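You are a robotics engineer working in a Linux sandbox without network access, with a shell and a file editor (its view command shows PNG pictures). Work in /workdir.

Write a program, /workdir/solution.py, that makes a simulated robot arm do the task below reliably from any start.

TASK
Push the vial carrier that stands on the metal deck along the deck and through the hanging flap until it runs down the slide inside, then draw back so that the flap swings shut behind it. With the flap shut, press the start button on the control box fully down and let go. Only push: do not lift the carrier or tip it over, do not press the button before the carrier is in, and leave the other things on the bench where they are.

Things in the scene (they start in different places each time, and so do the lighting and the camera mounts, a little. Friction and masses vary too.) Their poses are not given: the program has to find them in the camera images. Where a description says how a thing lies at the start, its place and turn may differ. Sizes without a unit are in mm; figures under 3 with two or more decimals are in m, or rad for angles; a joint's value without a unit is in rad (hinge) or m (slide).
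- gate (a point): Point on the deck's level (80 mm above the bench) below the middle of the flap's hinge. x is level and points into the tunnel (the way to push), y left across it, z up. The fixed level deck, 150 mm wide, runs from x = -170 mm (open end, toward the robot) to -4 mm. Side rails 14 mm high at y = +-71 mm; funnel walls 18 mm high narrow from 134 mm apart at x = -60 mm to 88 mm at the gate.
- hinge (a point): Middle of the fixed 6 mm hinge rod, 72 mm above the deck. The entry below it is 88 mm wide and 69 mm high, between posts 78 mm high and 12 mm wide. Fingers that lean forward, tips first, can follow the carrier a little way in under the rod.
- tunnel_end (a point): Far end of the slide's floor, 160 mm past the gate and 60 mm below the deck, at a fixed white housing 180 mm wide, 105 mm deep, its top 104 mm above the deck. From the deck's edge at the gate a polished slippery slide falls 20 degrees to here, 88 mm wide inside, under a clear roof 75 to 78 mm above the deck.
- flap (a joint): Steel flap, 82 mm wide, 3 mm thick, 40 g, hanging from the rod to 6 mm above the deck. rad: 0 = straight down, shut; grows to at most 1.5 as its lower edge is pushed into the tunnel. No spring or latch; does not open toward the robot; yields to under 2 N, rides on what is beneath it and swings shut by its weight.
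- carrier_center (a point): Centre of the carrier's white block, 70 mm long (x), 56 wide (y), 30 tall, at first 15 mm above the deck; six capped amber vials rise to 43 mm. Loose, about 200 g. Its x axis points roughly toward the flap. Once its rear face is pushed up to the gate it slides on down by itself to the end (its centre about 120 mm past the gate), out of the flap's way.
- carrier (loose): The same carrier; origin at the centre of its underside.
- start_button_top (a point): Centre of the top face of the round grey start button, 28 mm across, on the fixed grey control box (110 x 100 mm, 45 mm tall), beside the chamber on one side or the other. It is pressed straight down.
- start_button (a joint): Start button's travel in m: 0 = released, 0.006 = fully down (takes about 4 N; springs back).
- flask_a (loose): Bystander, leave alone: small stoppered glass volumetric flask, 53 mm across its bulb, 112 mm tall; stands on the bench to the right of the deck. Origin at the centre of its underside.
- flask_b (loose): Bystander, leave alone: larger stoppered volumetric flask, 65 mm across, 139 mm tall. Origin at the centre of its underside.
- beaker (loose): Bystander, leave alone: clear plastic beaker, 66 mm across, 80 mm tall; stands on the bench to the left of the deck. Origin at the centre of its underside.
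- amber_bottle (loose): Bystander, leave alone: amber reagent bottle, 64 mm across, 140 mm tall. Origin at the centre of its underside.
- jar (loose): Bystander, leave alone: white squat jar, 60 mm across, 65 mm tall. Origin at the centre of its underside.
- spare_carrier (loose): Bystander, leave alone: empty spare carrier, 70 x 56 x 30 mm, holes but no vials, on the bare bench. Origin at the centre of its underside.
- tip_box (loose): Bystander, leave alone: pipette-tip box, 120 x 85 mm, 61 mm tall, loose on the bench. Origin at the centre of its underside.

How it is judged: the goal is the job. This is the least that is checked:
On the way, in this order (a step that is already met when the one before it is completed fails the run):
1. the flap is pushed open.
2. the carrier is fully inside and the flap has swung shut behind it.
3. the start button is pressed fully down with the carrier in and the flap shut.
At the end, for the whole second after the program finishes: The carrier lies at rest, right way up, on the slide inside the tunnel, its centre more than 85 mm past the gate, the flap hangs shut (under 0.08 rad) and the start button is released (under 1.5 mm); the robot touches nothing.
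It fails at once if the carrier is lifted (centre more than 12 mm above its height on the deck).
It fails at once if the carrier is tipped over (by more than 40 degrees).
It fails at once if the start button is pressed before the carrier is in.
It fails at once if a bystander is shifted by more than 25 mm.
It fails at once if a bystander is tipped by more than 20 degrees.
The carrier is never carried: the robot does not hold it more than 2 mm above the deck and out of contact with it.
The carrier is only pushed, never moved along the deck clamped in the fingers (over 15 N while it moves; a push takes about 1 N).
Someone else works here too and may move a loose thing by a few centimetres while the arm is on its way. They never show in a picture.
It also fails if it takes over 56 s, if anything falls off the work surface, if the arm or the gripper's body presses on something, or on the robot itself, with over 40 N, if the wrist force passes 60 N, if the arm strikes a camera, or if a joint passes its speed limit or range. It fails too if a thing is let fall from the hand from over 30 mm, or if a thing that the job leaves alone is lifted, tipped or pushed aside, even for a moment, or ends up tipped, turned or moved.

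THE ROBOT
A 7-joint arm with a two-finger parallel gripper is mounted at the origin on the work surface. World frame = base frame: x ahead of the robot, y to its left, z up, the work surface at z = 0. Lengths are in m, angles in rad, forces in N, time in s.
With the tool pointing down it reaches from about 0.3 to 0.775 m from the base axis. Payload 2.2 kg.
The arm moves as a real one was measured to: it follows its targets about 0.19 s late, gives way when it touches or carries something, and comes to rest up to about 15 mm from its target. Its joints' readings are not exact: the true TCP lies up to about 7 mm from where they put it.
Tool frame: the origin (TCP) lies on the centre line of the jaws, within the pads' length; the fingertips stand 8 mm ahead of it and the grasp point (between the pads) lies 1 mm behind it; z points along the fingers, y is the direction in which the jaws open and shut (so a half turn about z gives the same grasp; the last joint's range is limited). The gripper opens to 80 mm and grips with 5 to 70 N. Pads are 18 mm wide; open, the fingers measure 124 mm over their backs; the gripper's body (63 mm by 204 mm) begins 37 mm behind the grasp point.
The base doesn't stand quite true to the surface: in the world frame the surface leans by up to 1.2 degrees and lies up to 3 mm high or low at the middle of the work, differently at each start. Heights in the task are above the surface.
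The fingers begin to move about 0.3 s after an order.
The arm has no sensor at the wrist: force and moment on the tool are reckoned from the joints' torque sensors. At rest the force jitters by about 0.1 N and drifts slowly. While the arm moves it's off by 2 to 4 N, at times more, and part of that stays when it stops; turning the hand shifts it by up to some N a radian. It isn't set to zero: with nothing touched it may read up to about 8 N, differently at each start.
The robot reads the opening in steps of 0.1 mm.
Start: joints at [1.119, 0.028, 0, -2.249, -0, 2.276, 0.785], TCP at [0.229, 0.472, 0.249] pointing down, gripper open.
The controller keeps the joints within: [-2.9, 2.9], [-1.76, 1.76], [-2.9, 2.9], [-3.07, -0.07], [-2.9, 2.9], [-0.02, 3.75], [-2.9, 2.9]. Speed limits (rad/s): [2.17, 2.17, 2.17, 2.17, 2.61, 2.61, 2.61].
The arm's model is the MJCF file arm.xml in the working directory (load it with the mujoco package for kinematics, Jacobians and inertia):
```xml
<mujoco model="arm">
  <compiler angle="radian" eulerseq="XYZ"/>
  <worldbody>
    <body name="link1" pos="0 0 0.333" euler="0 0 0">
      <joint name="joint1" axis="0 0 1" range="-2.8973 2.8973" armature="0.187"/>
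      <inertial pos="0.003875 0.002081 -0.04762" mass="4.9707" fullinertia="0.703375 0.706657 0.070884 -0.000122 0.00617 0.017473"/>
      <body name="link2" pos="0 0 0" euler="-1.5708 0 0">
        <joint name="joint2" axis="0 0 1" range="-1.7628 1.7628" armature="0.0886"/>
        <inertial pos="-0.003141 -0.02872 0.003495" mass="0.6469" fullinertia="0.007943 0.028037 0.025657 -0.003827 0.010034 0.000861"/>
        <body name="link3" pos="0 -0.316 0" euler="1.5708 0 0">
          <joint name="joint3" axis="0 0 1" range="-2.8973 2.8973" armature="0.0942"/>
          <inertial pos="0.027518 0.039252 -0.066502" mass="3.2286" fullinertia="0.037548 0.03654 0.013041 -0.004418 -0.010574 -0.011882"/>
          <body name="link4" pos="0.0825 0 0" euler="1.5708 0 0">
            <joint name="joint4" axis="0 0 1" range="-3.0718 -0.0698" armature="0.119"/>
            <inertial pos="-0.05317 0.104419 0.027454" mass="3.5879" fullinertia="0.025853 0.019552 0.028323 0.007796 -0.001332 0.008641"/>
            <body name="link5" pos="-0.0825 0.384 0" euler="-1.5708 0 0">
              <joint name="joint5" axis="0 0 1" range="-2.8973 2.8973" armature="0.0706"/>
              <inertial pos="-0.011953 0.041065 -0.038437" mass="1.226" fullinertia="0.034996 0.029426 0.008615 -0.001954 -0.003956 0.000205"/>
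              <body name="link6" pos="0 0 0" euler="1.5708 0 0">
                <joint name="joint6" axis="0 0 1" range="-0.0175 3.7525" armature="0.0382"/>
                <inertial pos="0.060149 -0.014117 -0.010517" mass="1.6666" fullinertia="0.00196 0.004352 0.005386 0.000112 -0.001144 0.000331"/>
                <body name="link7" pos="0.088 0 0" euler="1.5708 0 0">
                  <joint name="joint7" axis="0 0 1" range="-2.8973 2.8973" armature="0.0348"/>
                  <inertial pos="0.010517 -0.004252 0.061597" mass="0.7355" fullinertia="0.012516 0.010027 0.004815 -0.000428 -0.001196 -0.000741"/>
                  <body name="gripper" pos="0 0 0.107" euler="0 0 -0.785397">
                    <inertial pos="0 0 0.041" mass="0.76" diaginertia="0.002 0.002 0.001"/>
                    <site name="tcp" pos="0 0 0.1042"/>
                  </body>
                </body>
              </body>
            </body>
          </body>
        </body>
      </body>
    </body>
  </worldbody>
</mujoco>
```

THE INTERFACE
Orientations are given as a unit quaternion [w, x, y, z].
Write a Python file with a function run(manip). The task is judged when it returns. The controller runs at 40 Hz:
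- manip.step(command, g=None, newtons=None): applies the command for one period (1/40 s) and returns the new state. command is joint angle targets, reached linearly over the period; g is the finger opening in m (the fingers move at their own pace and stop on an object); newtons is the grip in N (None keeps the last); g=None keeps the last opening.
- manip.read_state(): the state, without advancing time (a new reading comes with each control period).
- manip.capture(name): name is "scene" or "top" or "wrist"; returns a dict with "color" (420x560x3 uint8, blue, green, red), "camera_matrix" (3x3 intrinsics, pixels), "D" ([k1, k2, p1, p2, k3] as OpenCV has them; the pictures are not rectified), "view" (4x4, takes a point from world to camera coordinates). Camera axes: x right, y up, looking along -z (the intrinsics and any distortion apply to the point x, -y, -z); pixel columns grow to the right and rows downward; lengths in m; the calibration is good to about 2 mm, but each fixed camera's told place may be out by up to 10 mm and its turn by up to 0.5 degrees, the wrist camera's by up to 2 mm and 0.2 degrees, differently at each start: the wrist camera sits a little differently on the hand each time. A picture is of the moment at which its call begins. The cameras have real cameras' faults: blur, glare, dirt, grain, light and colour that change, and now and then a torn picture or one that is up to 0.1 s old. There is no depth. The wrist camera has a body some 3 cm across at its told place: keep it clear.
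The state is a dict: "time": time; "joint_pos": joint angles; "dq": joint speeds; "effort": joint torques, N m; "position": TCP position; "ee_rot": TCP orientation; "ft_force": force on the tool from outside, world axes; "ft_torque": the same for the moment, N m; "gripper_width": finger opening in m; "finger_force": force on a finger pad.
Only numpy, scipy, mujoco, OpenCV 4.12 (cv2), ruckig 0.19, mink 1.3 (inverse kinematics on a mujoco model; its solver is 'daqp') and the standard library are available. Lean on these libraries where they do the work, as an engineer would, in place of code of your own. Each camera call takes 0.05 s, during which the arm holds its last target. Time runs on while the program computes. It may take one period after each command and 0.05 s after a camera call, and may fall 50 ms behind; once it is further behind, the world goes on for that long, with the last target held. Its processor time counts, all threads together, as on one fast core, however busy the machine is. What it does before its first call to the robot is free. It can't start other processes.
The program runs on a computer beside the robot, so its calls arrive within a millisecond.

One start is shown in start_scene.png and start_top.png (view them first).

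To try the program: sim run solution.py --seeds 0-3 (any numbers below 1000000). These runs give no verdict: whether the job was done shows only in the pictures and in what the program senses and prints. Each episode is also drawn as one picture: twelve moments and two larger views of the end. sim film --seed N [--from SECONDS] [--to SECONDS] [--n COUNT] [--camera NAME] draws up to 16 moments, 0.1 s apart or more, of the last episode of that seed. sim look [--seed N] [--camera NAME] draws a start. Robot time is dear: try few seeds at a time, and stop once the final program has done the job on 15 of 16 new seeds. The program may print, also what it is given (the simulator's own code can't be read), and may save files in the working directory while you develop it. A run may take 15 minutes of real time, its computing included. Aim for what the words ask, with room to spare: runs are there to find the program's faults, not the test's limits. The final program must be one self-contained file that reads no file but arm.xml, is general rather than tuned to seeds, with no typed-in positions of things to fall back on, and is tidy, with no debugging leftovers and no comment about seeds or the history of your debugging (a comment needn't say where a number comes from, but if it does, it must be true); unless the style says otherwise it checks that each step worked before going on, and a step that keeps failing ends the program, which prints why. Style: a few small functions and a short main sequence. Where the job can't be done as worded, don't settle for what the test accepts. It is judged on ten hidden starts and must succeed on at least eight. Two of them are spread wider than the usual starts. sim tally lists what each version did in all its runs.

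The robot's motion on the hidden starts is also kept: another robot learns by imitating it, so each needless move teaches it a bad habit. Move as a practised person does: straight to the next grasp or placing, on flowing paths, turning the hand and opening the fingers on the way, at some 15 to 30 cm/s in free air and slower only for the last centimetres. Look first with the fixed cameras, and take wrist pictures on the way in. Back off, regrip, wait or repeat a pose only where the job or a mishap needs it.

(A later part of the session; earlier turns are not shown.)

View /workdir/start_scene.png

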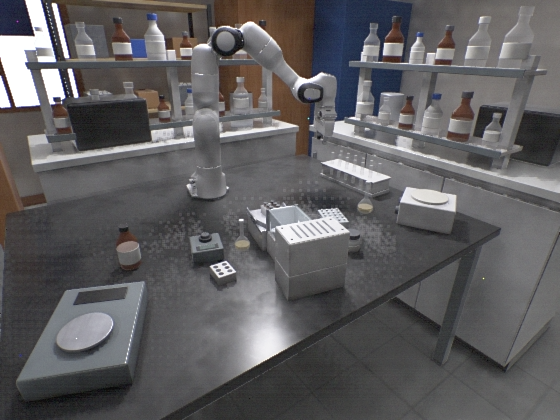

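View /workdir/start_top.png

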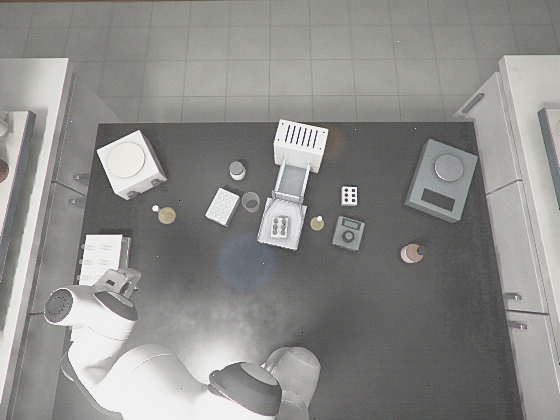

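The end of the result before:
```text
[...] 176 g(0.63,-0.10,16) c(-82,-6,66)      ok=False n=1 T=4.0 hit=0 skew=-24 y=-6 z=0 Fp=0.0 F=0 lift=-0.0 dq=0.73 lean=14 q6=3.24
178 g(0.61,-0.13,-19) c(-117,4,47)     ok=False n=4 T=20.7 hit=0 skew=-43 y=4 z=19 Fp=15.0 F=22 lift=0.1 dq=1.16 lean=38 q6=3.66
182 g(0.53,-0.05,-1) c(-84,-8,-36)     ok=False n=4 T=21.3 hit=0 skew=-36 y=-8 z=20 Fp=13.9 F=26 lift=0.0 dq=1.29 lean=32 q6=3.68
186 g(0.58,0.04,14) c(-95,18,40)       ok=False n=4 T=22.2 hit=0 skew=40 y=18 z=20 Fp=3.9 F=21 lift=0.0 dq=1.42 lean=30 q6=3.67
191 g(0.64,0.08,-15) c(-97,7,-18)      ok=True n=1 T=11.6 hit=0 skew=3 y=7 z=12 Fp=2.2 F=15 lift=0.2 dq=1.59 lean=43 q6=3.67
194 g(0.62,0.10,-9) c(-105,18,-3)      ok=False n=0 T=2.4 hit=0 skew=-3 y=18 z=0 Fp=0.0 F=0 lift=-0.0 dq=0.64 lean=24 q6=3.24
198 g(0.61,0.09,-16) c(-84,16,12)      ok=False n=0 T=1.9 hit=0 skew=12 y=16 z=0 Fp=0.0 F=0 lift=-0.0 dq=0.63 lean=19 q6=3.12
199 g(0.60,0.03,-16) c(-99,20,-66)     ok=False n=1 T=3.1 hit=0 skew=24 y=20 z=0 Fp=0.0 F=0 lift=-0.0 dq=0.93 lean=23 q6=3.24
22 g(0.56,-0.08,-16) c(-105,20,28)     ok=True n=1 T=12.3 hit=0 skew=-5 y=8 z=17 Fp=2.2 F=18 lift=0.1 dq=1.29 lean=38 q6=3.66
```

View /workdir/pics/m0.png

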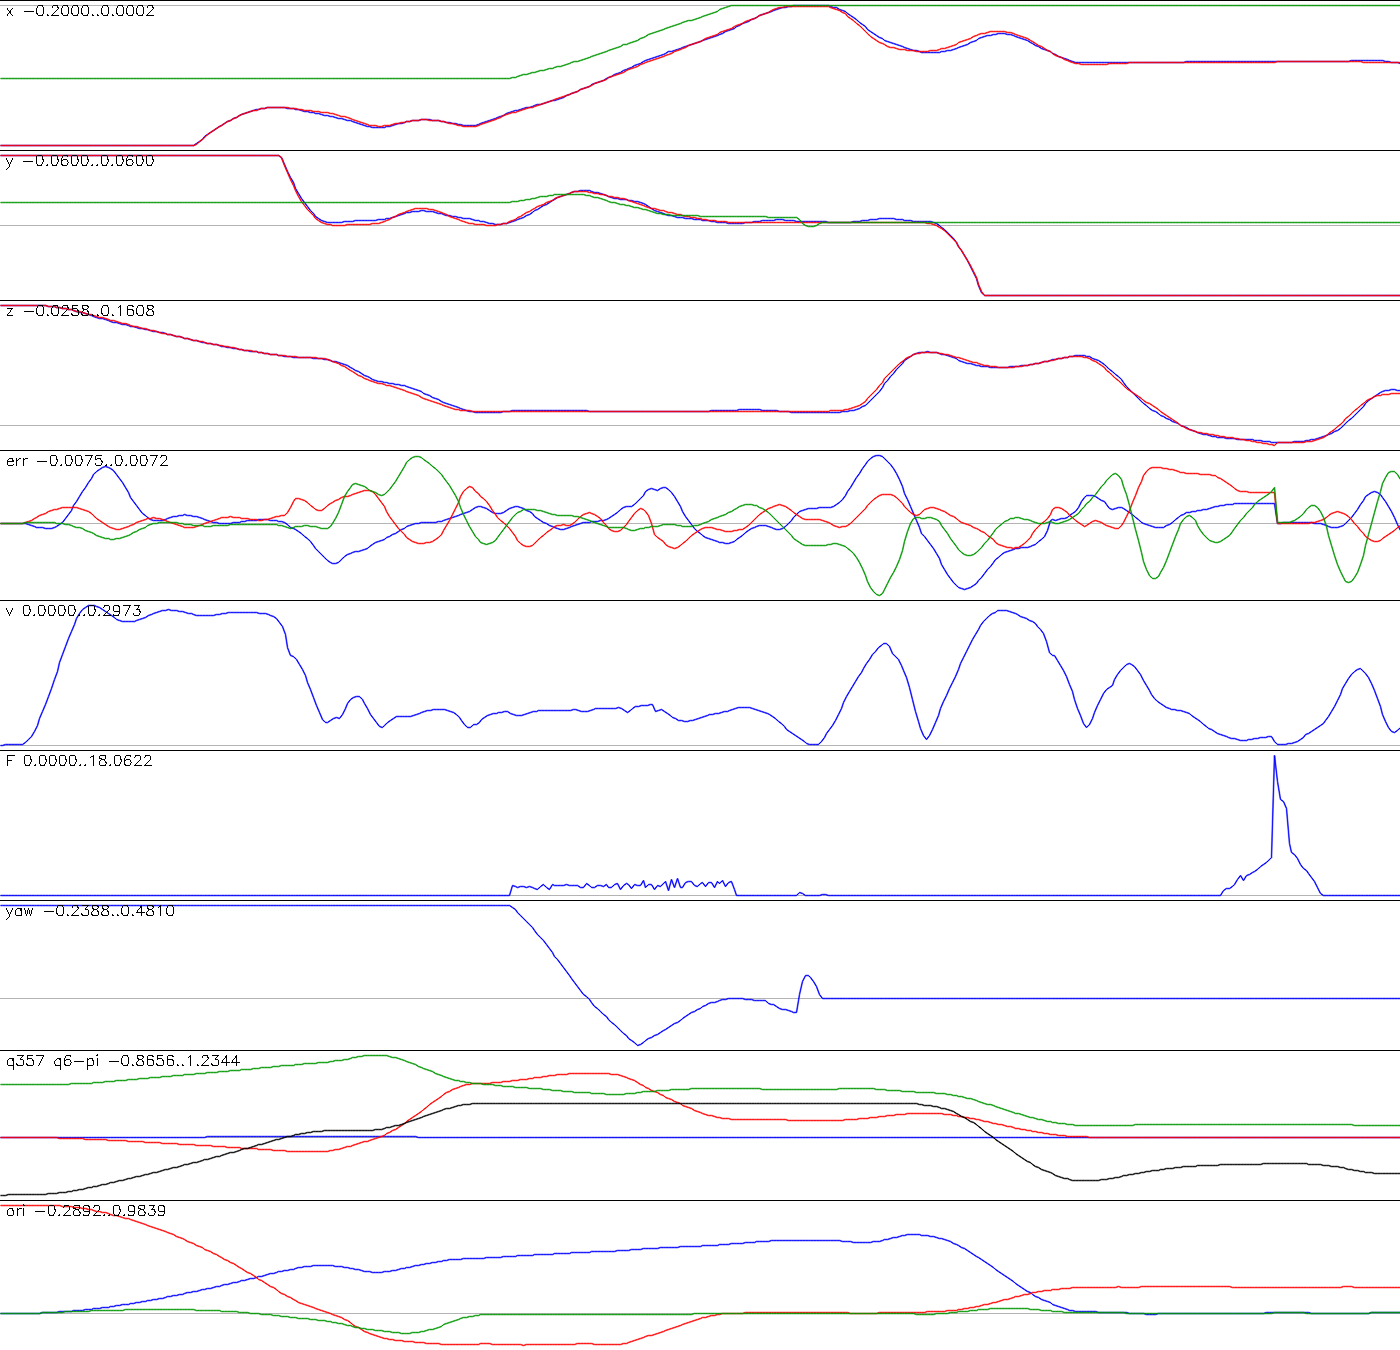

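```bash
cd /workdir; python - <<'E'
from dev.ed import Ed
e=Ed('solution.py')
e.span("    def solve(","    def planned(",'''    def solve(self, target, turn_cost, posture, posture_cost):
        """Joint angles near a posture that bring the nose to a target pose."""
        hand = mink.FrameTask("nose", "site", 30.0, turn_cost)
        hand.set_target(mink.SE3.from_matrix(target))
        rest = mink.PostureTask(self.model, posture_cost)
        rest.set_target(posture)
        self.config.update(posture.clip(*self.model.jnt_range.T))
        for _ in range(25):
            step = mink.solve_ik(self.config, [hand, rest], 1.0, "daqp", 1e-3, limits=self.limits)
            self.config.integrate_inplace(step, 0.3 / max(abs(step).max(), 0.3))
            if abs(step).max() < 0.01:
                break
        joints = self.config.q
        if np.linalg.norm(self.nose(joints) - target[:3, 3]) > 0.004:
            raise StepFailed(f"the point {target[:3, 3].round(3)} is out of reach")
        return joints

    def upright(self, point, yaw):
        """Joint angles with the fingers pointing straight down and the nose at a point."""
        bearing = np.arctan2(point[1], point[0])
        posture = np.array([bearing, 0.4, 0, -2.2, 0, 2.6, np.pi / 4 + bearing - yaw])
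        return self.solve(pose(*point, yaw, 0, np.pi), 1.0, posture, [0, 0, 1, 0, 0, 0, 0])

    def leaning(self, point, yaw):
        """Joint angles with the fingers leaning forward as far as the wrist bends."""
        bearing = np.arctan2(point[1], point[0])
        askew = yaw - bearing
        posture = np.array([bearing - 0.3 * askew, 0.3, 0, -2.7, -askew, WRIST_BEND, np.pi / 4])
        return self.solve(pose(*point, yaw, -0.6, np.pi), [1.0, 0, 1.0],
                          posture, [0, 0, 2, 0, 0.1, 0.5, 0])

    def shifted(self, joints, shift):
        """Joint angles that displace the nose with next to no turning of the hand."""
        self.config.update(joints)
        hand = self.config.get_transform_frame_to_world("nose", "site").as_matrix()
        return self.solve(pose(*shift) @ hand, 1.0, joints, [0, 0, 2, 0, 2, 0, 0])

    def move(self, waypoints, speed):
        """Start a stroke from the end of the plan through the given joint angles."""
        joints = np.array([self.goal, *waypoints])
        if len(joints) == 2:
            joints = np.linspace(*joints, 8)
        self.strokes.append(Stroke(joints, [self.nose(q) for q in joints], speed, self.clock))
        self.goal = joints[-1]

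''')
e.rep("        self.manip = manip\n","        self.limits = [mink.ConfigurationLimit(self.model)]\n        self.manip = manip\n")
e.rep("LEAN = np.radians(42)","WRIST_BEND = 3.65")
e.span("def rear_face(","def heading_to",'''def rear_faces(carrier, max_skew):
    """The carrier's faces toward the robot: (skew to the gate, half depth, half width) each."""
    faces = [(yaw_of(carrier) - quarter * np.pi / 2, *np.roll((0.035, 0.028), quarter))
             for quarter in (-1, 0, 1)]
    return [face for face in faces if abs(face[0]) < np.radians(max_skew)]


''')
e.span("def push_path(","def find_carrier(",'''def predict_push(carrier, skew, depth, half_width):
    """Roll out a push on one face: (least clearance, nose places as x + iy, hand yaws).

    Aslant or off centre the carrier would jam in the entry. So one end of the nose pushes
    near the trailing corner until the face lies against both fingers, and from then on the
    hand's yaw steers the carrier.
    """
    step, turning_radius = 0.003, 0.028
    centre = complex(*carrier[:2, 3])
    nose_end = 1j * np.copysign(NOSE_HALF_WIDTH, skew - heading_to_middle(centre.imag))
    noses, yaws, clearance = [], [], np.inf
    while len(noses) < 2 or noses[-1].real < PUSH_END:
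        yaw = heading_to_middle(centre.imag) * np.clip(-centre.real / 0.03, 0, 1)
        noses.append(centre + (nose_end - depth) * np.exp(1j * skew) - nose_end * np.exp(1j * yaw))
        yaws.append(yaw)
        corners = centre + (depth + half_width * np.array([1j, -1j])) * np.exp(1j * skew)
        clearance = min(clearance, NOSE_ROOM + 0.006 - abs(noses[-1].imag),
                        *(ENTRY_HALF_WIDTH - abs(corners.imag[corners.real > -0.01])))
        centre += step * np.exp(1j * skew)
        skew += np.clip(yaw - skew, -step / turning_radius, step / turning_radius)
    return clearance, noses, yaws


def push_path(carrier):
    """Nose waypoints (x, y, yaw) in the gate's frame, from behind the carrier up to the gate."""
    pushes = [predict_push(carrier, *face) for face in rear_faces(carrier, 60)]
    _, noses, yaws = max(pushes, key=lambda push: push[0])
    run_up = STAND_OFF * np.exp(0.3j * np.angle(noses[1] - noses[0]))
    noses, yaws = np.r_[noses[0] - run_up, noses], np.r_[yaws[0], yaws]
    distance = np.r_[0, np.cumsum(abs(np.diff(noses)))]
    x, y, yaw = (np.interp(np.linspace(0, distance[-1], 13), distance, values)
                 for values in (noses.real, noses.imag, yaws))
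    room = np.interp(x, (-0.07, -0.01), (NOSE_ROOM, 0.008))
    return np.c_[x.clip(max=PUSH_END), y.clip(-room, room), yaw]


def pushing_joints(arm, gate, x, y, yaw):
    return arm.leaning(apply(gate, (x, y, PUSH_HEIGHT)), yaw_of(gate) + yaw)


''')
e.rep("STAND_OFF = 0.02\n","NOSE_ROOM = 0.04  # How far from the middle of the deck the nose stays clear of the rails.\nSTAND_OFF = 0.02\n")
e.rep("BUTTON_RISE, BUTTON_TRAVEL =","ENTRY_HALF_WIDTH = 0.044\nBUTTON_RISE, BUTTON_TRAVEL =")
e.span("    arm.move(gate, [(-0.16","    return gate, carrier\n\n\ndef push(",'''    arm.move([arm.shifted(pushing_joints(arm, gate, -0.16, 0, 0), (0, 0, 0.07))], FREE_SPEED)
    for height in (0.037, 0):
        arm.follow(overlap=0.45)
        gate, carrier = find_carrier(arm, gate)
        start = pushing_joints(arm, gate, *push_path(carrier)[0])
        arm.move([arm.shifted(start, (0, 0, height))], NEAR_SPEED)
''')
e.rep("arm.move(gate, push_path(carrier)[1:], PUSH_SPEED, LEAN)","arm.move([pushing_joints(arm, gate, *at) for at in push_path(carrier)[1:]], PUSH_SPEED)")
e.span("    x, y, z = apply(np.linalg.inv(gate), arm.nose(arm.goal))","    for attempt",'''    way_out = np.array([(-0.025, 0, 0.006), (-0.052, 0, 0.035), (-0.065, 0, 0.08)])
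    arm.move([arm.shifted(arm.goal, shift) for shift in way_out @ gate[:3, :3].T], FREE_SPEED)
''')
e.rep("arm.move(top, [(NOSE[0], 0, height, 0)], speed)","arm.move([arm.upright(apply(top, (NOSE[0], 0, height)), yaw)], speed)")
E
python dev/fake.py 0 200 | grep -E "False|n=[2-4] |hit=[1-9]|z=(1[0-4]|[0-9]) |Stop|dq=(1.[6-9]|2)"; python dev/fake.py 8 9
```

```text
Stopped: the carrier does not run down the slide.
Stopped: the carrier does not run down the slide.
multiprocessing.pool.RemoteTraceback: 
"""
Traceback (most recent call last):
  File "/workdir/dev/fake.py", line 53, in go
    S.run(f);L=np.array(f.log)
    ~~~~~^^^
  File "/workdir/solution.py", line 529, in run
    load_carrier(arm, gate)
    ~~~~~~~~~~~~^^^^^^^^^^^
  File "/workdir/solution.py", line 482, in load_carrier
    push(arm, gate, carrier)
    ~~~~^^^^^^^^^^^^^^^^^^^^
  File "/workdir/dev/fake.py", line 45, in push
    def push(*a): f.n+=1;return push0(*a)
                                ~~~~~^^^^
  File "/workdir/solution.py", line 463, in push
    if jammed() or astray() or arm.follow(overlap=-0.1, until=jammed):
                   ~~~~~~^^
  File "/workdir/solution.py", line 457, in astray
    return seen is not None and (abs(rear_face(seen)[0]) > np.radians(30)
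                                     ^^^^^^^^^
NameError: name 'rear_face' is not defined. Did you mean: 'rear_faces'?
"""

The above exception was the direct cause of the following exception:

Traceback (most recent call last):
  File "/workdir/dev/fake.py", line 60, in <module>
    with Pool(4) as p: R=p.map(go,range(a,b))
                         ~~~~~^^^^^^^^^^^^^^^
NameError: name 'rear_face' is not defined
multiprocessing.pool.RemoteTraceback: 
"""
Traceback (most recent call last):
  File "/workdir/dev/fake.py", line 53, in go
    S.run(f);L=np.array(f.log)
    ~~~~~^^^
  File "/workdir/solution.py", line 529, in run
    load_carrier(arm, gate)
    ~~~~~~~~~~~~^^^^^^^^^^^
  File "/workdir/solution.py", line 482, in load_carrier
    push(arm, gate, carrier)
    ~~~~^^^^^^^^^^^^^^^^^^^^
  File "/workdir/dev/fake.py", line 45, in push
    def push(*a): f.n+=1;return push0(*a)
                                ~~~~~^^^^
  File "/workdir/solution.py", line 463, in push
    if jammed() or astray() or arm.follow(overlap=-0.1, until=jammed):
                   ~~~~~~^^
  File "/workdir/solution.py", line 457, in astray
    return seen is not None and (abs(rear_face(seen)[0]) > np.radians(30)
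                                     ^^^^^^^^^
NameError: name 'rear_face' is not defined. Did you mean: 'rear_faces'?
"""

The above exception was the direct cause of the following exception:

Traceback (most recent call last):
  File "/workdir/dev/fake.py", line 60, in <module>
    with Pool(4) as p: R=p.map(go,range(a,b))
                         ~~~~~^^^^^^^^^^^^^^^
NameError: name 'rear_face' is not defined
```

```bash
cd /workdir; python - <<'E'
from dev.ed import Ed
e=Ed('solution.py')
e.span("        return seen is not None and (abs(rear","    if not arm.follow(overlap=0.25","        return seen is not None and (not rear_faces(seen, 35) or abs(seen[1, 3] - nose()[1]) > 0.03)\n\n")
E
python dev/fake.py 0 200 | grep -E "False|n=[2-4] |hit=[1-9]|z=(1[0-4]|[0-9]) |Stop|dq=(1.[6-9]|2)"; python dev/fake.py 8 9
```

```text
Stopped: the point [0.324 0.014 0.139] is out of reach.
Stopped: the carrier does not run down the slide.
Stopped: the carrier does not run down the slide.
Stopped: the carrier does not run down the slide.
Stopped: the carrier does not run down the slide.
Stopped: the carrier does not run down the slide.
Stopped: the point [ 0.337 -0.094  0.137] is out of reach.
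Stopped: the point [0.334 0.095 0.137] is out of reach.
Stopped: the point [0.354 0.047 0.136] is out of reach.
Stopped: the carrier does not run down the slide.
Stopped: the point [ 0.466 -0.225  0.1  ] is out of reach.
Stopped: the carrier does not run down the slide.
Stopped: the point [ 0.35  -0.057  0.139] is out of reach.
Stopped: the carrier does not run down the slide.
Stopped: the point [ 0.332 -0.133  0.138] is out of reach.
Stopped: the carrier does not run down the slide.
Stopped: the point [ 0.338 -0.028  0.14 ] is out of reach.
Stopped: the carrier does not run down the slide.
Stopped: the point [0.346 0.    0.138] is out of reach.
Stopped: the carrier does not run down the slide.
Stopped: the carrier does not run down the slide.
Stopped: the carrier does not run down the slide.
Stopped: the carrier does not run down the slide.
Stopped: the point [ 0.35  -0.038  0.138] is out of reach.
Stopped: the carrier does not run down the slide.
Stopped: the carrier does not run down the slide.
Stopped: the carrier does not run down the slide.
Stopped: the carrier does not run down the slide.
11 g(0.53,-0.00,4) c(-125,17,-85)      ok=False n=0 T=2.4 hit=0 skew=5 y=17 z=0 Fp=0.0 F=0 lift=-0.0 dq=0.73 lean=14 q6=2.88
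12 g(0.54,0.13,-12) c(-112,-11,-58)    ok=False n=4 T=20.7 hit=0 skew=32 y=-11 z=17 Fp=11.4 F=24 lift=0.0 dq=1.49 lean=29 q6=3.66
25 g(0.53,-0.14,-11) c(-135,-12,-24)   ok=False n=0 T=2.8 hit=0 skew=-24 y=-12 z=0 Fp=0.0 F=0 lift=-0.0 dq=0.72 lean=16 q6=2.99
29 g(0.52,0.00,1) c(-127,-19,-42)      ok=False n=0 T=2.3 hit=0 skew=-42 y=-19 z=0 Fp=0.0 F=0 lift=-0.0 dq=0.70 lean=14 q6=2.93
44 g(0.53,-0.07,-4) c(-124,14,84)      ok=False n=0 T=2.5 hit=0 skew=-6 y=14 z=0 Fp=0.0 F=0 lift=-0.0 dq=0.73 lean=15 q6=2.85
45 g(0.58,0.01,10) c(-102,11,56)       ok=False n=4 T=20.9 hit=0 skew=-34 y=11 z=17 Fp=23.0 F=23 lift=0.1 dq=1.32 lean=31 q6=3.65
53 g(0.51,0.06,-6) c(-128,7,78)        ok=False n=0 T=1.9 hit=0 skew=-12 y=7 z=0 Fp=0.0 F=0 lift=-0.0 dq=0.62 lean=10 q6=2.86
54 g(0.54,0.01,-16) c(-129,-2,14)      ok=False n=0 T=2.1 hit=0 skew=14 y=-2 z=0 Fp=0.0 F=0 lift=-0.0 dq=0.72 lean=24 q6=3.30
55 g(0.62,0.10,-11) c(-103,10,-49)     ok=False n=4 T=20.0 hit=0 skew=41 y=10 z=16 Fp=20.4 F=27 lift=0.2 dq=1.30 lean=37 q6=3.66
56 g(0.60,-0.14,18) c(-100,-11,40)     ok=False n=0 T=3.4 hit=0 skew=40 y=-11 z=0 Fp=0.0 F=0 lift=-0.0 dq=0.81 lean=24 q6=3.54
61 g(0.56,0.08,6) c(-107,20,38)        ok=False n=4 T=21.2 hit=0 skew=38 y=20 z=17 Fp=10.4 F=19 lift=0.1 dq=1.39 lean=30 q6=3.66
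65 g(0.52,0.01,-5) c(-74,4,-49)        ok=False n=4 T=22.9 hit=0 skew=41 y=4 z=16 Fp=17.3 F=18 lift=0.0 dq=1.48 lean=31 q6=3.66
75 g(0.54,-0.10,6) c(-74,10,33)        ok=False n=4 T=21.6 hit=0 skew=33 y=10 z=17 Fp=2.7 F=23 lift=0.1 dq=1.42 lean=31 q6=3.66
79 g(0.63,-0.12,16) c(-129,-15,-84)    ok=False n=4 T=21.1 hit=0 skew=6 y=-15 z=17 Fp=16.2 F=32 lift=0.1 dq=1.40 lean=40 q6=3.66
82 g(0.64,0.10,-11) c(-108,18,86)      ok=False n=4 T=19.7 hit=0 skew=-4 y=18 z=16 Fp=18.9 F=31 lift=0.1 dq=1.43 lean=40 q6=3.67
113 g(0.52,-0.10,-13) c(-105,20,20)    ok=False n=0 T=2.5 hit=0 skew=20 y=20 z=0 Fp=0.0 F=0 lift=-0.0 dq=0.60 lean=14 q6=2.96
118 g(0.63,0.12,-8) c(-101,-19,-51)    ok=True n=2 T=17.2 hit=0 skew=14 y=-13 z=20 Fp=14.4 F=14 lift=0.1 dq=1.47 lean=44 q6=3.66
122 g(0.62,-0.09,-5) c(-82,0,-52)      ok=False n=4 T=20.9 hit=0 skew=38 y=0 z=14 Fp=11.2 F=25 lift=0.0 dq=1.36 lean=36 q6=3.66
124 g(0.61,0.08,18) c(-92,18,45)       ok=True n=2 T=16.8 hit=0 skew=-11 y=12 z=19 Fp=18.5 F=19 lift=0.1 dq=1.42 lean=42 q6=3.66
134 g(0.64,0.00,2) c(-115,12,50)       ok=False n=4 T=21.1 hit=0 skew=-40 y=12 z=20 Fp=11.3 F=21 lift=0.0 dq=1.40 lean=34 q6=3.66
145 g(0.59,-0.06,14) c(-78,7,-52)      ok=True n=2 T=16.4 hit=0 skew=41 y=-6 z=17 Fp=7.5 F=14 lift=0.1 dq=1.27 lean=40 q6=3.66
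146 g(0.61,-0.03,-3) c(-76,-14,-29)    ok=False n=4 T=20.0 hit=0 skew=-29 y=-14 z=17 Fp=11.4 F=21 lift=0.1 dq=1.29 lean=36 q6=3.66
149 g(0.52,-0.07,-11) c(-105,-12,43)   ok=False n=4 T=24.8 hit=0 skew=43 y=-12 z=14 Fp=9.6 F=19 lift=0.1 dq=1.44 lean=28 q6=3.65
153 g(0.63,0.01,-15) c(-110,18,64)     ok=False n=4 T=19.9 hit=0 skew=-26 y=18 z=18 Fp=7.5 F=31 lift=0.1 dq=1.43 lean=39 q6=3.66
159 g(0.62,0.02,-5) c(-71,-5,-38)      ok=False n=4 T=19.8 hit=0 skew=-38 y=-5 z=19 Fp=25.1 F=25 lift=0.1 dq=1.35 lean=36 q6=3.66
162 g(0.52,-0.07,5) c(-135,4,56)       ok=False n=0 T=2.7 hit=0 skew=-34 y=4 z=0 Fp=0.0 F=0 lift=-0.0 dq=0.76 lean=13 q6=2.95
163 g(0.61,-0.13,3) c(-119,0,54)       ok=False n=4 T=21.4 hit=0 skew=-36 y=0 z=17 Fp=14.4 F=23 lift=0.0 dq=1.40 lean=38 q6=3.66
164 g(0.52,-0.04,-5) c(-124,19,-61)    ok=False n=0 T=2.5 hit=0 skew=29 y=19 z=0 Fp=0.0 F=0 lift=-0.0 dq=0.73 lean=15 q6=2.82
166 g(0.60,-0.09,8) c(-74,7,-48)       ok=False n=4 T=19.8 hit=0 skew=42 y=7 z=21 Fp=12.3 F=24 lift=0.0 dq=0.95 lean=38 q6=3.66
182 g(0.53,-0.05,-1) c(-84,-8,-36)     ok=False n=4 T=19.9 hit=0 skew=-36 y=-8 z=20 Fp=26.2 F=26 lift=0.0 dq=1.35 lean=32 q6=3.66
186 g(0.58,0.04,14) c(-95,18,40)       ok=False n=4 T=20.8 hit=0 skew=40 y=18 z=17 Fp=1.6 F=20 lift=0.0 dq=1.37 lean=30 q6=3.66
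8 g(0.55,0.14,-7) c(-78,-4,52)         ok=True n=1 T=11.2 hit=0 skew=14 y=4 z=17 Fp=1.4 F=16 lift=0.1 dq=1.26 lean=39 q6=3.66
```

```bash
cd /workdir; python - <<'E'
from dev.ed import Ed
e=Ed('solution.py');e.rep('"site", 30.0,','"site", 100.0,')
E
cat > dev/trace.py <<'E'
import sys;sys.path[:0]=['.','dev']
from fake import *
import cv2
def draw(t,L):
    im=np.full((620,400,3),255,'u1');f=lambda z:np.c_[200-np.imag(z)*2500,100-np.real(z)*2500].astype('i4')
    for k in(1,-1): cv2.polylines(im,[f(np.array([-.17+.069j*k,-.06+.069j*k,-.06+.067j*k,-.006+.046j*k,-.006+.044j*k,.03+.044j*k]))],False,(0,0,0))
    i0=np.argmax(L[:,3]<.035);i1=i0+np.argmax(L[i0:,3]>.04)
    for n,i in enumerate(range(i0,i1,10)):
        r=L[i];c=[(255,0,0),(0,150,0),(0,0,255),(200,0,200),(0,160,200)][n%5]
        cv2.polylines(im,[f(r[7]+1j*r[8]+np.exp(1j*r[10])*np.array([.035+.028j,.035-.028j,-.035-.028j,-.035+.028j]))],True,c)
        cv2.polylines(im,[f(r[1]+1j*r[2]+np.exp(1j*r[15])*np.array([.023j,-.023j]))],False,c,2)
    cv2.putText(im,t[:48],(2,15),0,.42,(0,0,0));return im
with Pool(4) as p: R=p.map(go,map(int,sys.argv[1:]))
I=[draw(*r) for r in R];cv2.imwrite('pics/m0.png',np.vstack([np.hstack(I[i:i+4]) for i in range(0,len(I),4)]))
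E
python dev/trace.py 163 134 45 12 79 122 146 182
```

View /workdir/pics/m0.png

```text
Stopped: the carrier does not run down the slide.
Stopped: the carrier does not run down the slide.
Stopped: the carrier does not run down the slide.
Stopped: the carrier does not run down the slide.
Stopped: the carrier does not run down the slide.
Stopped: the carrier does not run down the slide.
Stopped: the carrier does not run down the slide.
```

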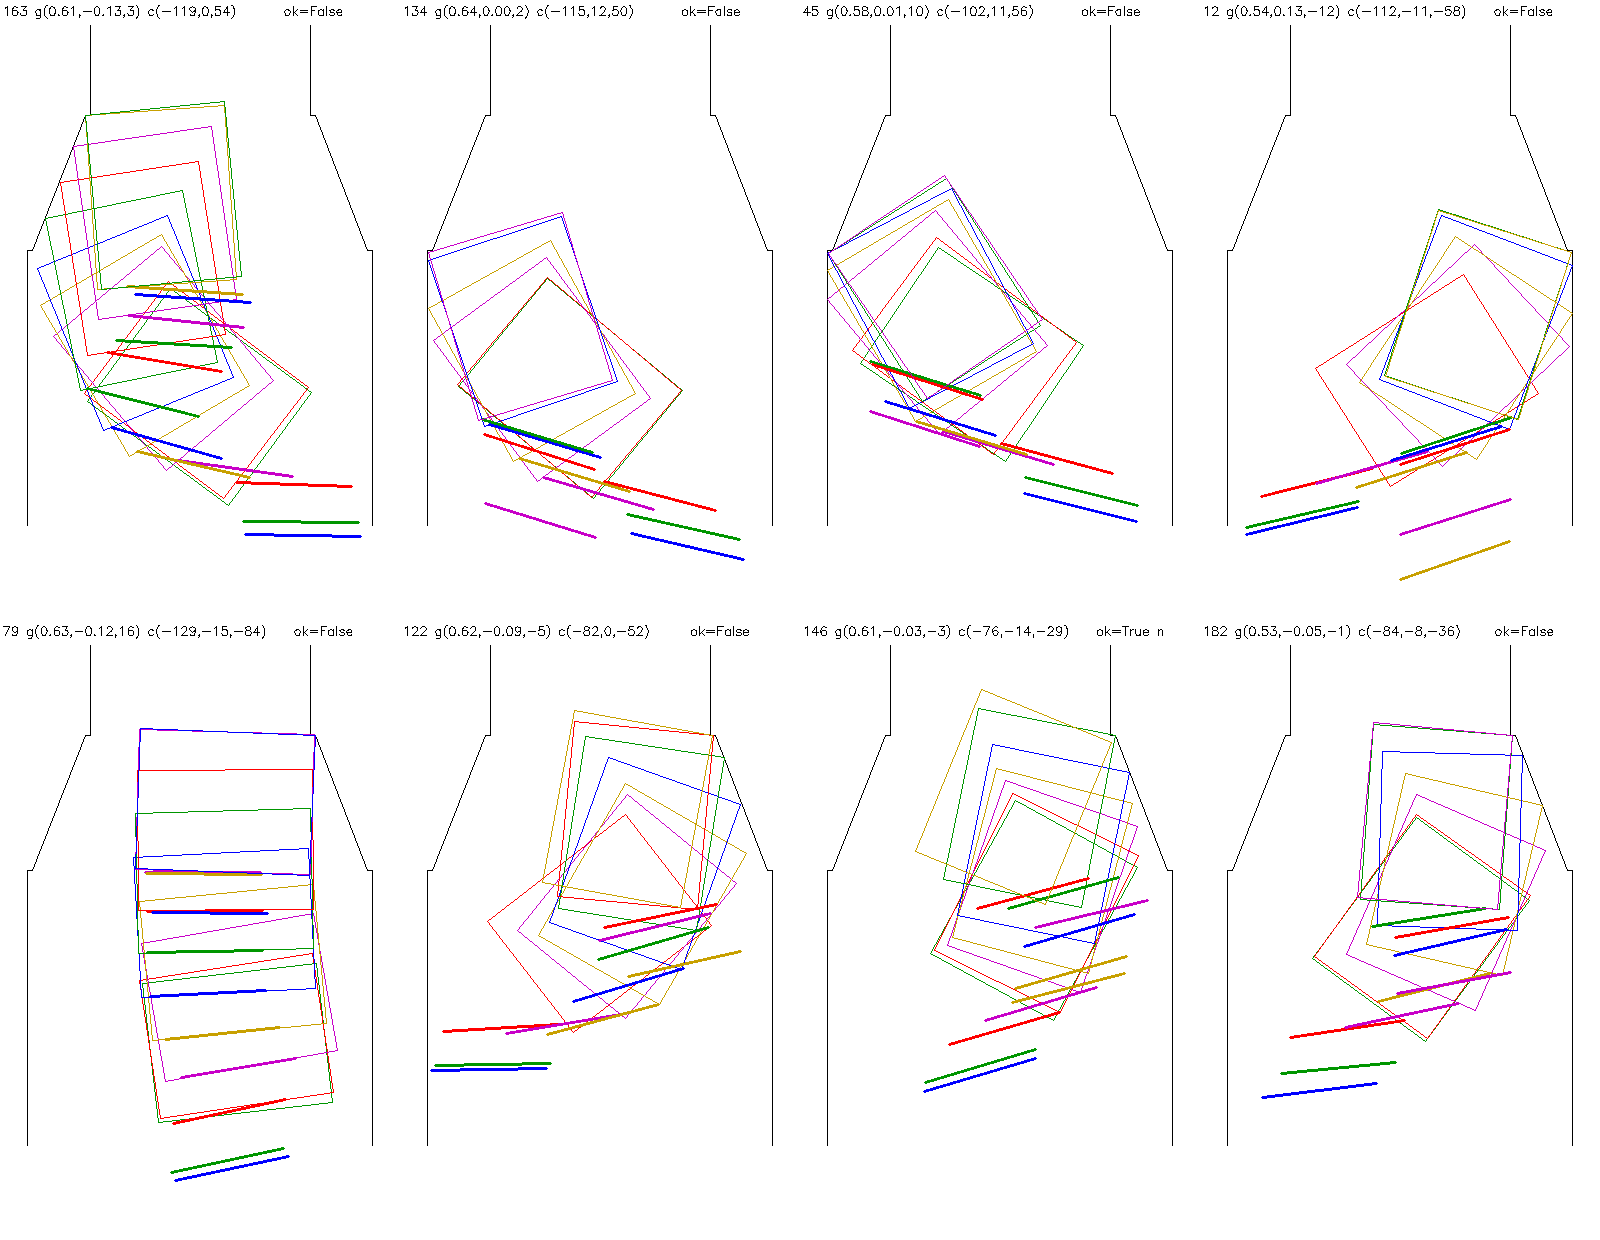

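```bash
cd /workdir; sed -i 's/turning_radius = 0.003, 0.028/turning_radius = 0.003, 0.06/; s/rear_faces(carrier, 60)/rear_faces(carrier, 55)/' solution.py; python dev/fake.py 0 200 | grep -E "False|n=[2-4] |hit=[1-9]|z=(1[0-4]|[0-9]) |reach|dq=(1.[6-9]|2)"
cat > dev/logger.py <<'E'

import pickle as _pk, time as _tm, os as _os
_L=dict(steps=[],shots=[],ev=[])
class _M:
    def __init__(s,m): s.m=m;s.t=0
    def read_state(s): return s.m.read_state()
    def step(s,c,**k):
        r=s.m.step(c,**k);s.t=r['time'];_L['steps'].append((c,r));return r
    def capture(s,n):
        r=s.m.capture(n);r['i']=len(_L['shots']);r['t']=s.t;r['n']=n;_L['shots'].append(r);return r
_run=run
def run(manip):
    m=_M(manip);g=globals()
    def wrap(n):
        f=g[n]
        def w(*a,**k):
            t0=m.t;r=f(*a,**k);_L['ev'].append((n,t0,m.t,[x['i'] if isinstance(x,dict) else x for x in a if not isinstance(x,Arm)],r));return r
        g[n]=w
    for n in('search','refine','survey','get_behind_carrier','push','draw_back','press_button','carrier_on_deck','carrier_is_inside','flap_is_shut'):
        if n in g: wrap(n)
    try: _run(m)
    finally:
        n=f"data/tmp_{_os.urandom(4).hex()}.pkl";_pk.dump(_L,open(n,'wb'));print('LOG',n)
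E
cat > dev/go.sh <<'E'
cat ${2:-solution.py} dev/logger.py > dev/logged.py
sim run dev/logged.py --seeds $1 | tee data/out.txt | grep -v -E "LOG|printed"
awk '/^seed [0-9]+:/{s=$2;sub(":","",s)} /LOG/{print $2, "data/run_" s ".pkl"}' data/out.txt | while read a b; do mv $a $b; done
E
cat > dev/ana.py <<'E'
import sys,pickle;sys.path[:0]=['.','dev']
from solution import *
import util
def show(seed):
    L=pickle.load(open(f'data/run_{seed}.pkl','rb'));S=[s for c,s in L['steps']];t=np.array([s['time'] for s in S])
    R=Rotation.from_quat([np.roll(s['ee_rot'],-1) for s in S]);N=np.array([s['position'] for s in S])+R.apply(NOSE);F=np.array([s['ft_force'] for s in S])
    d=lambda T:f'{(T[:3,3]*1e3).round(1)} {Rotation.from_matrix(T[:3,:3]).as_euler("ZYX",degrees=True).round(1)}'
    ims=[s['color'].copy() for s in L['shots']];G=np.eye(4);print('== seed',seed)
    for n,t0,t1,a,r in L['ev']:
        if n in('search','refine'):
            if n=='refine' or len(a[1])==len(CAPS) or L['shots'][a[0]]['n']=='top':
                print(f'{t0:.2f} {n} #{a[0]} {r[0]:.2f}',d(r[1]) if len(a[1])!=len(CAPS) else 'carrier '+d(np.linalg.inv(G)@r[1]))
                for p in project(L['shots'][a[0]],apply(r[1],a[1][:,0])): cv2.circle(ims[a[0]],tuple(p.clip(-9,999).round().astype(int)),1,(0,0,255),-1)
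            if n=='refine' and len(a[1])==len(DECK)+len(POSTS): G=r[1]
        elif n in('push','draw_back','press_button','flap_is_shut'): print(f'{t0:.2f}-{t1:.2f}',n,r)
    print('gaps',[(round(a,2),round(b,3)) for a,b in zip(t.tolist(),np.diff(t).tolist()) if b>.026 and abs(b-.075)>.001])
    P=apply(np.linalg.inv(G),N);Fg=(F-F[0])@G[:3,:3];tt=np.arange(0,t[-1],.025);I=lambda y:np.interp(tt,t,y);Q=np.array([s['joint_pos'] for s in S])
    cv2.imwrite(f'pics/p{seed}.png',util.plot([(f'x T={t[-1]}',[I(P[:,0].clip(-.2))]),('y',[I(P[:,1].clip(-.05,.05))]),('z',[I(P[:,2])]),('z',[I(P[:,2].clip(0,.03))]),('v',[I(np.r_[0,np.linalg.norm(np.diff(N,axis=0),axis=1)/np.diff(t)])]),('F',[I(f) for f in Fg.T]),('q5 q6 q7',[I(Q[:,4]),I(Q[:,5]-np.pi),I(Q[:,6])])],h=120))
    ims=ims[:12];ims+=[ims[0]*0]*(-len(ims)%3);cv2.imwrite(f'pics/s{seed}.png',np.vstack([np.hstack(ims[i:i+3]) for i in range(0,len(ims),3)]))
for s in sys.argv[1:]: show(s)
E
bash dev/go.sh 0; python dev/ana.py 0
```

View /workdir/pics/s0.png

View /workdir/pics/p0.png

```text
Stopped: the point [ 0.466 -0.225  0.1  ] is out of reach.
Stopped: the point [0.504 0.186 0.098] is out of reach.
7 g(0.59,0.11,10) c(-115,15,-49)       ok=False n=4 T=20.3 hit=0 skew=-30 y=-3 z=15 Fp=17.9 F=19 lift=0.1 dq=1.42 lean=37 q6=3.66
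8 g(0.55,0.14,-7) c(-78,-4,52)         ok=False n=4 T=20.2 hit=0 skew=-38 y=-4 z=16 Fp=11.2 F=26 lift=0.1 dq=1.43 lean=32 q6=3.66
26 g(0.57,-0.07,-16) c(-82,2,38)       ok=False n=4 T=20.4 hit=0 skew=38 y=2 z=16 Fp=14.4 F=26 lift=0.0 dq=1.35 lean=34 q6=3.66
41 g(0.63,0.08,-14) c(-80,-6,59)       ok=False n=4 T=20.6 hit=0 skew=-31 y=-6 z=17 Fp=21.1 F=24 lift=0.1 dq=1.44 lean=37 q6=3.66
55 g(0.62,0.10,-11) c(-103,10,-49)     ok=False n=4 T=20.7 hit=0 skew=-28 y=-5 z=16 Fp=22.9 F=32 lift=0.1 dq=1.34 lean=40 q6=3.66
56 g(0.60,-0.14,18) c(-100,-11,40)     ok=False n=0 T=3.4 hit=0 skew=40 y=-11 z=0 Fp=0.0 F=0 lift=-0.0 dq=0.81 lean=24 q6=3.54
64 g(0.63,0.01,-16) c(-79,-17,-33)     ok=True n=2 T=16.4 hit=0 skew=13 y=-20 z=18 Fp=6.1 F=21 lift=0.1 dq=1.41 lean=43 q6=3.65
65 g(0.52,0.01,-5) c(-74,4,-49)        ok=False n=4 T=24.2 hit=0 skew=41 y=4 z=16 Fp=11.2 F=28 lift=0.0 dq=1.50 lean=29 q6=3.66
75 g(0.54,-0.10,6) c(-74,10,33)        ok=False n=4 T=21.6 hit=0 skew=33 y=10 z=17 Fp=7.3 F=24 lift=0.1 dq=1.43 lean=31 q6=3.66
79 g(0.63,-0.12,16) c(-129,-15,-84)    ok=False n=4 T=21.0 hit=0 skew=6 y=-15 z=17 Fp=26.9 F=27 lift=0.1 dq=1.40 lean=40 q6=3.66
82 g(0.64,0.10,-11) c(-108,18,86)      ok=False n=4 T=19.7 hit=0 skew=-4 y=18 z=16 Fp=29.7 F=32 lift=0.1 dq=1.43 lean=40 q6=3.67
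114 g(0.60,-0.10,-3) c(-95,6,37)       ok=False n=4 T=21.2 hit=0 skew=37 y=6 z=19 Fp=2.6 F=31 lift=0.0 dq=1.43 lean=35 q6=3.66
140 g(0.60,0.03,8) c(-96,2,-50)        ok=False n=4 T=20.8 hit=0 skew=40 y=2 z=18 Fp=13.0 F=23 lift=0.0 dq=1.39 lean=35 q6=3.66
141 g(0.61,0.14,-19) c(-100,4,-57)     ok=False n=1 T=3.0 hit=0 skew=33 y=4 z=0 Fp=0.0 F=0 lift=-0.0 dq=1.17 lean=37 q6=3.65
145 g(0.59,-0.06,14) c(-78,7,-52)      ok=False n=4 T=20.3 hit=0 skew=38 y=7 z=17 Fp=24.8 F=25 lift=0.1 dq=1.41 lean=35 q6=3.66
149 g(0.52,-0.07,-11) c(-105,-12,43)   ok=True n=1 T=12.6 hit=0 skew=-2 y=-3 z=14 Fp=9.1 F=18 lift=0.1 dq=1.44 lean=35 q6=3.66
153 g(0.63,0.01,-15) c(-110,18,64)     ok=False n=4 T=19.9 hit=0 skew=-26 y=18 z=18 Fp=11.8 F=28 lift=0.1 dq=1.43 lean=39 q6=3.66
159 g(0.62,0.02,-5) c(-71,-5,-38)      ok=False n=4 T=20.2 hit=0 skew=-38 y=-5 z=20 Fp=10.2 F=30 lift=0.1 dq=1.40 lean=35 q6=3.66
166 g(0.60,-0.09,8) c(-74,7,-48)       ok=False n=4 T=20.4 hit=0 skew=42 y=7 z=21 Fp=9.1 F=44 lift=0.0 dq=1.29 lean=37 q6=3.66
182 g(0.53,-0.05,-1) c(-84,-8,-36)     ok=False n=4 T=20.0 hit=0 skew=-36 y=-8 z=20 Fp=7.6 F=23 lift=0.0 dq=1.37 lean=31 q6=3.66
186 g(0.58,0.04,14) c(-95,18,40)       ok=False n=4 T=20.1 hit=0 skew=40 y=18 z=18 Fp=21.2 F=21 lift=0.1 dq=1.44 lean=36 q6=3.66
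199 g(0.60,0.03,-16) c(-99,20,-66)     ok=False n=4 T=20.9 hit=0 skew=24 y=20 z=18 Fp=16.4 F=26 lift=0.0 dq=1.42 lean=35 q6=3.66
seed 0: ran (16.55 s, 0.17 s of it while the program computed)
  peaks (forces smoothed over 0.04 s; joint_speed as a share of its limit): {'wrist_N': 12.58, 'joint_speed': 0.56}
    Stopped: the start button does not go fully down.
seed 0 drawn, picture: /workdir/pics/film_3_0.png
1 run
== seed 0
0.00 search #0 0.88 [594.  52.  80.] [-15.   0.   0.]
0.00 search #0 0.75 [578.1 317.2  45. ] [-15.   0.   0.]
2.25 refine #1 0.69 [591.   59.1  89.8] [-14.6  -0.9  -1.3]
2.27 search #1 0.60 carrier [-87.  -6.   0.] [48.  0.  0.]
2.73 refine #2 0.89 [591.4  54.9  88.1] [-14.2  -0.1   1.2]
2.75 search #2 0.48 carrier [-88.5  -3.    0. ] [48.  0.  0.]
5.05 search #3 0.53 carrier [-52.5   3.    0. ] [-6.  0.  0.]
2.77-6.50 push None
7.25 search #4 0.37 carrier [101.2  22.  -38.3] [ 6.4 19.9  2.2]
6.50-7.33 draw_back True
8.90 refine #6 0.90 [571.3 316.3  50.7] [-16.   -3.1  -0.1]
9.40 refine #7 0.91 [572.  315.7  51.4] [-16.2  -1.9   0.3]
7.33-11.88 press_button False
12.30 refine #8 0.80 [572.1 315.8  53. ] [-16.4  -1.6   1.1]
12.78 refine #9 0.93 [572.2 315.5  51.6] [-16.2  -1.7   0.2]
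11.88-15.25 press_button False
gaps []
```

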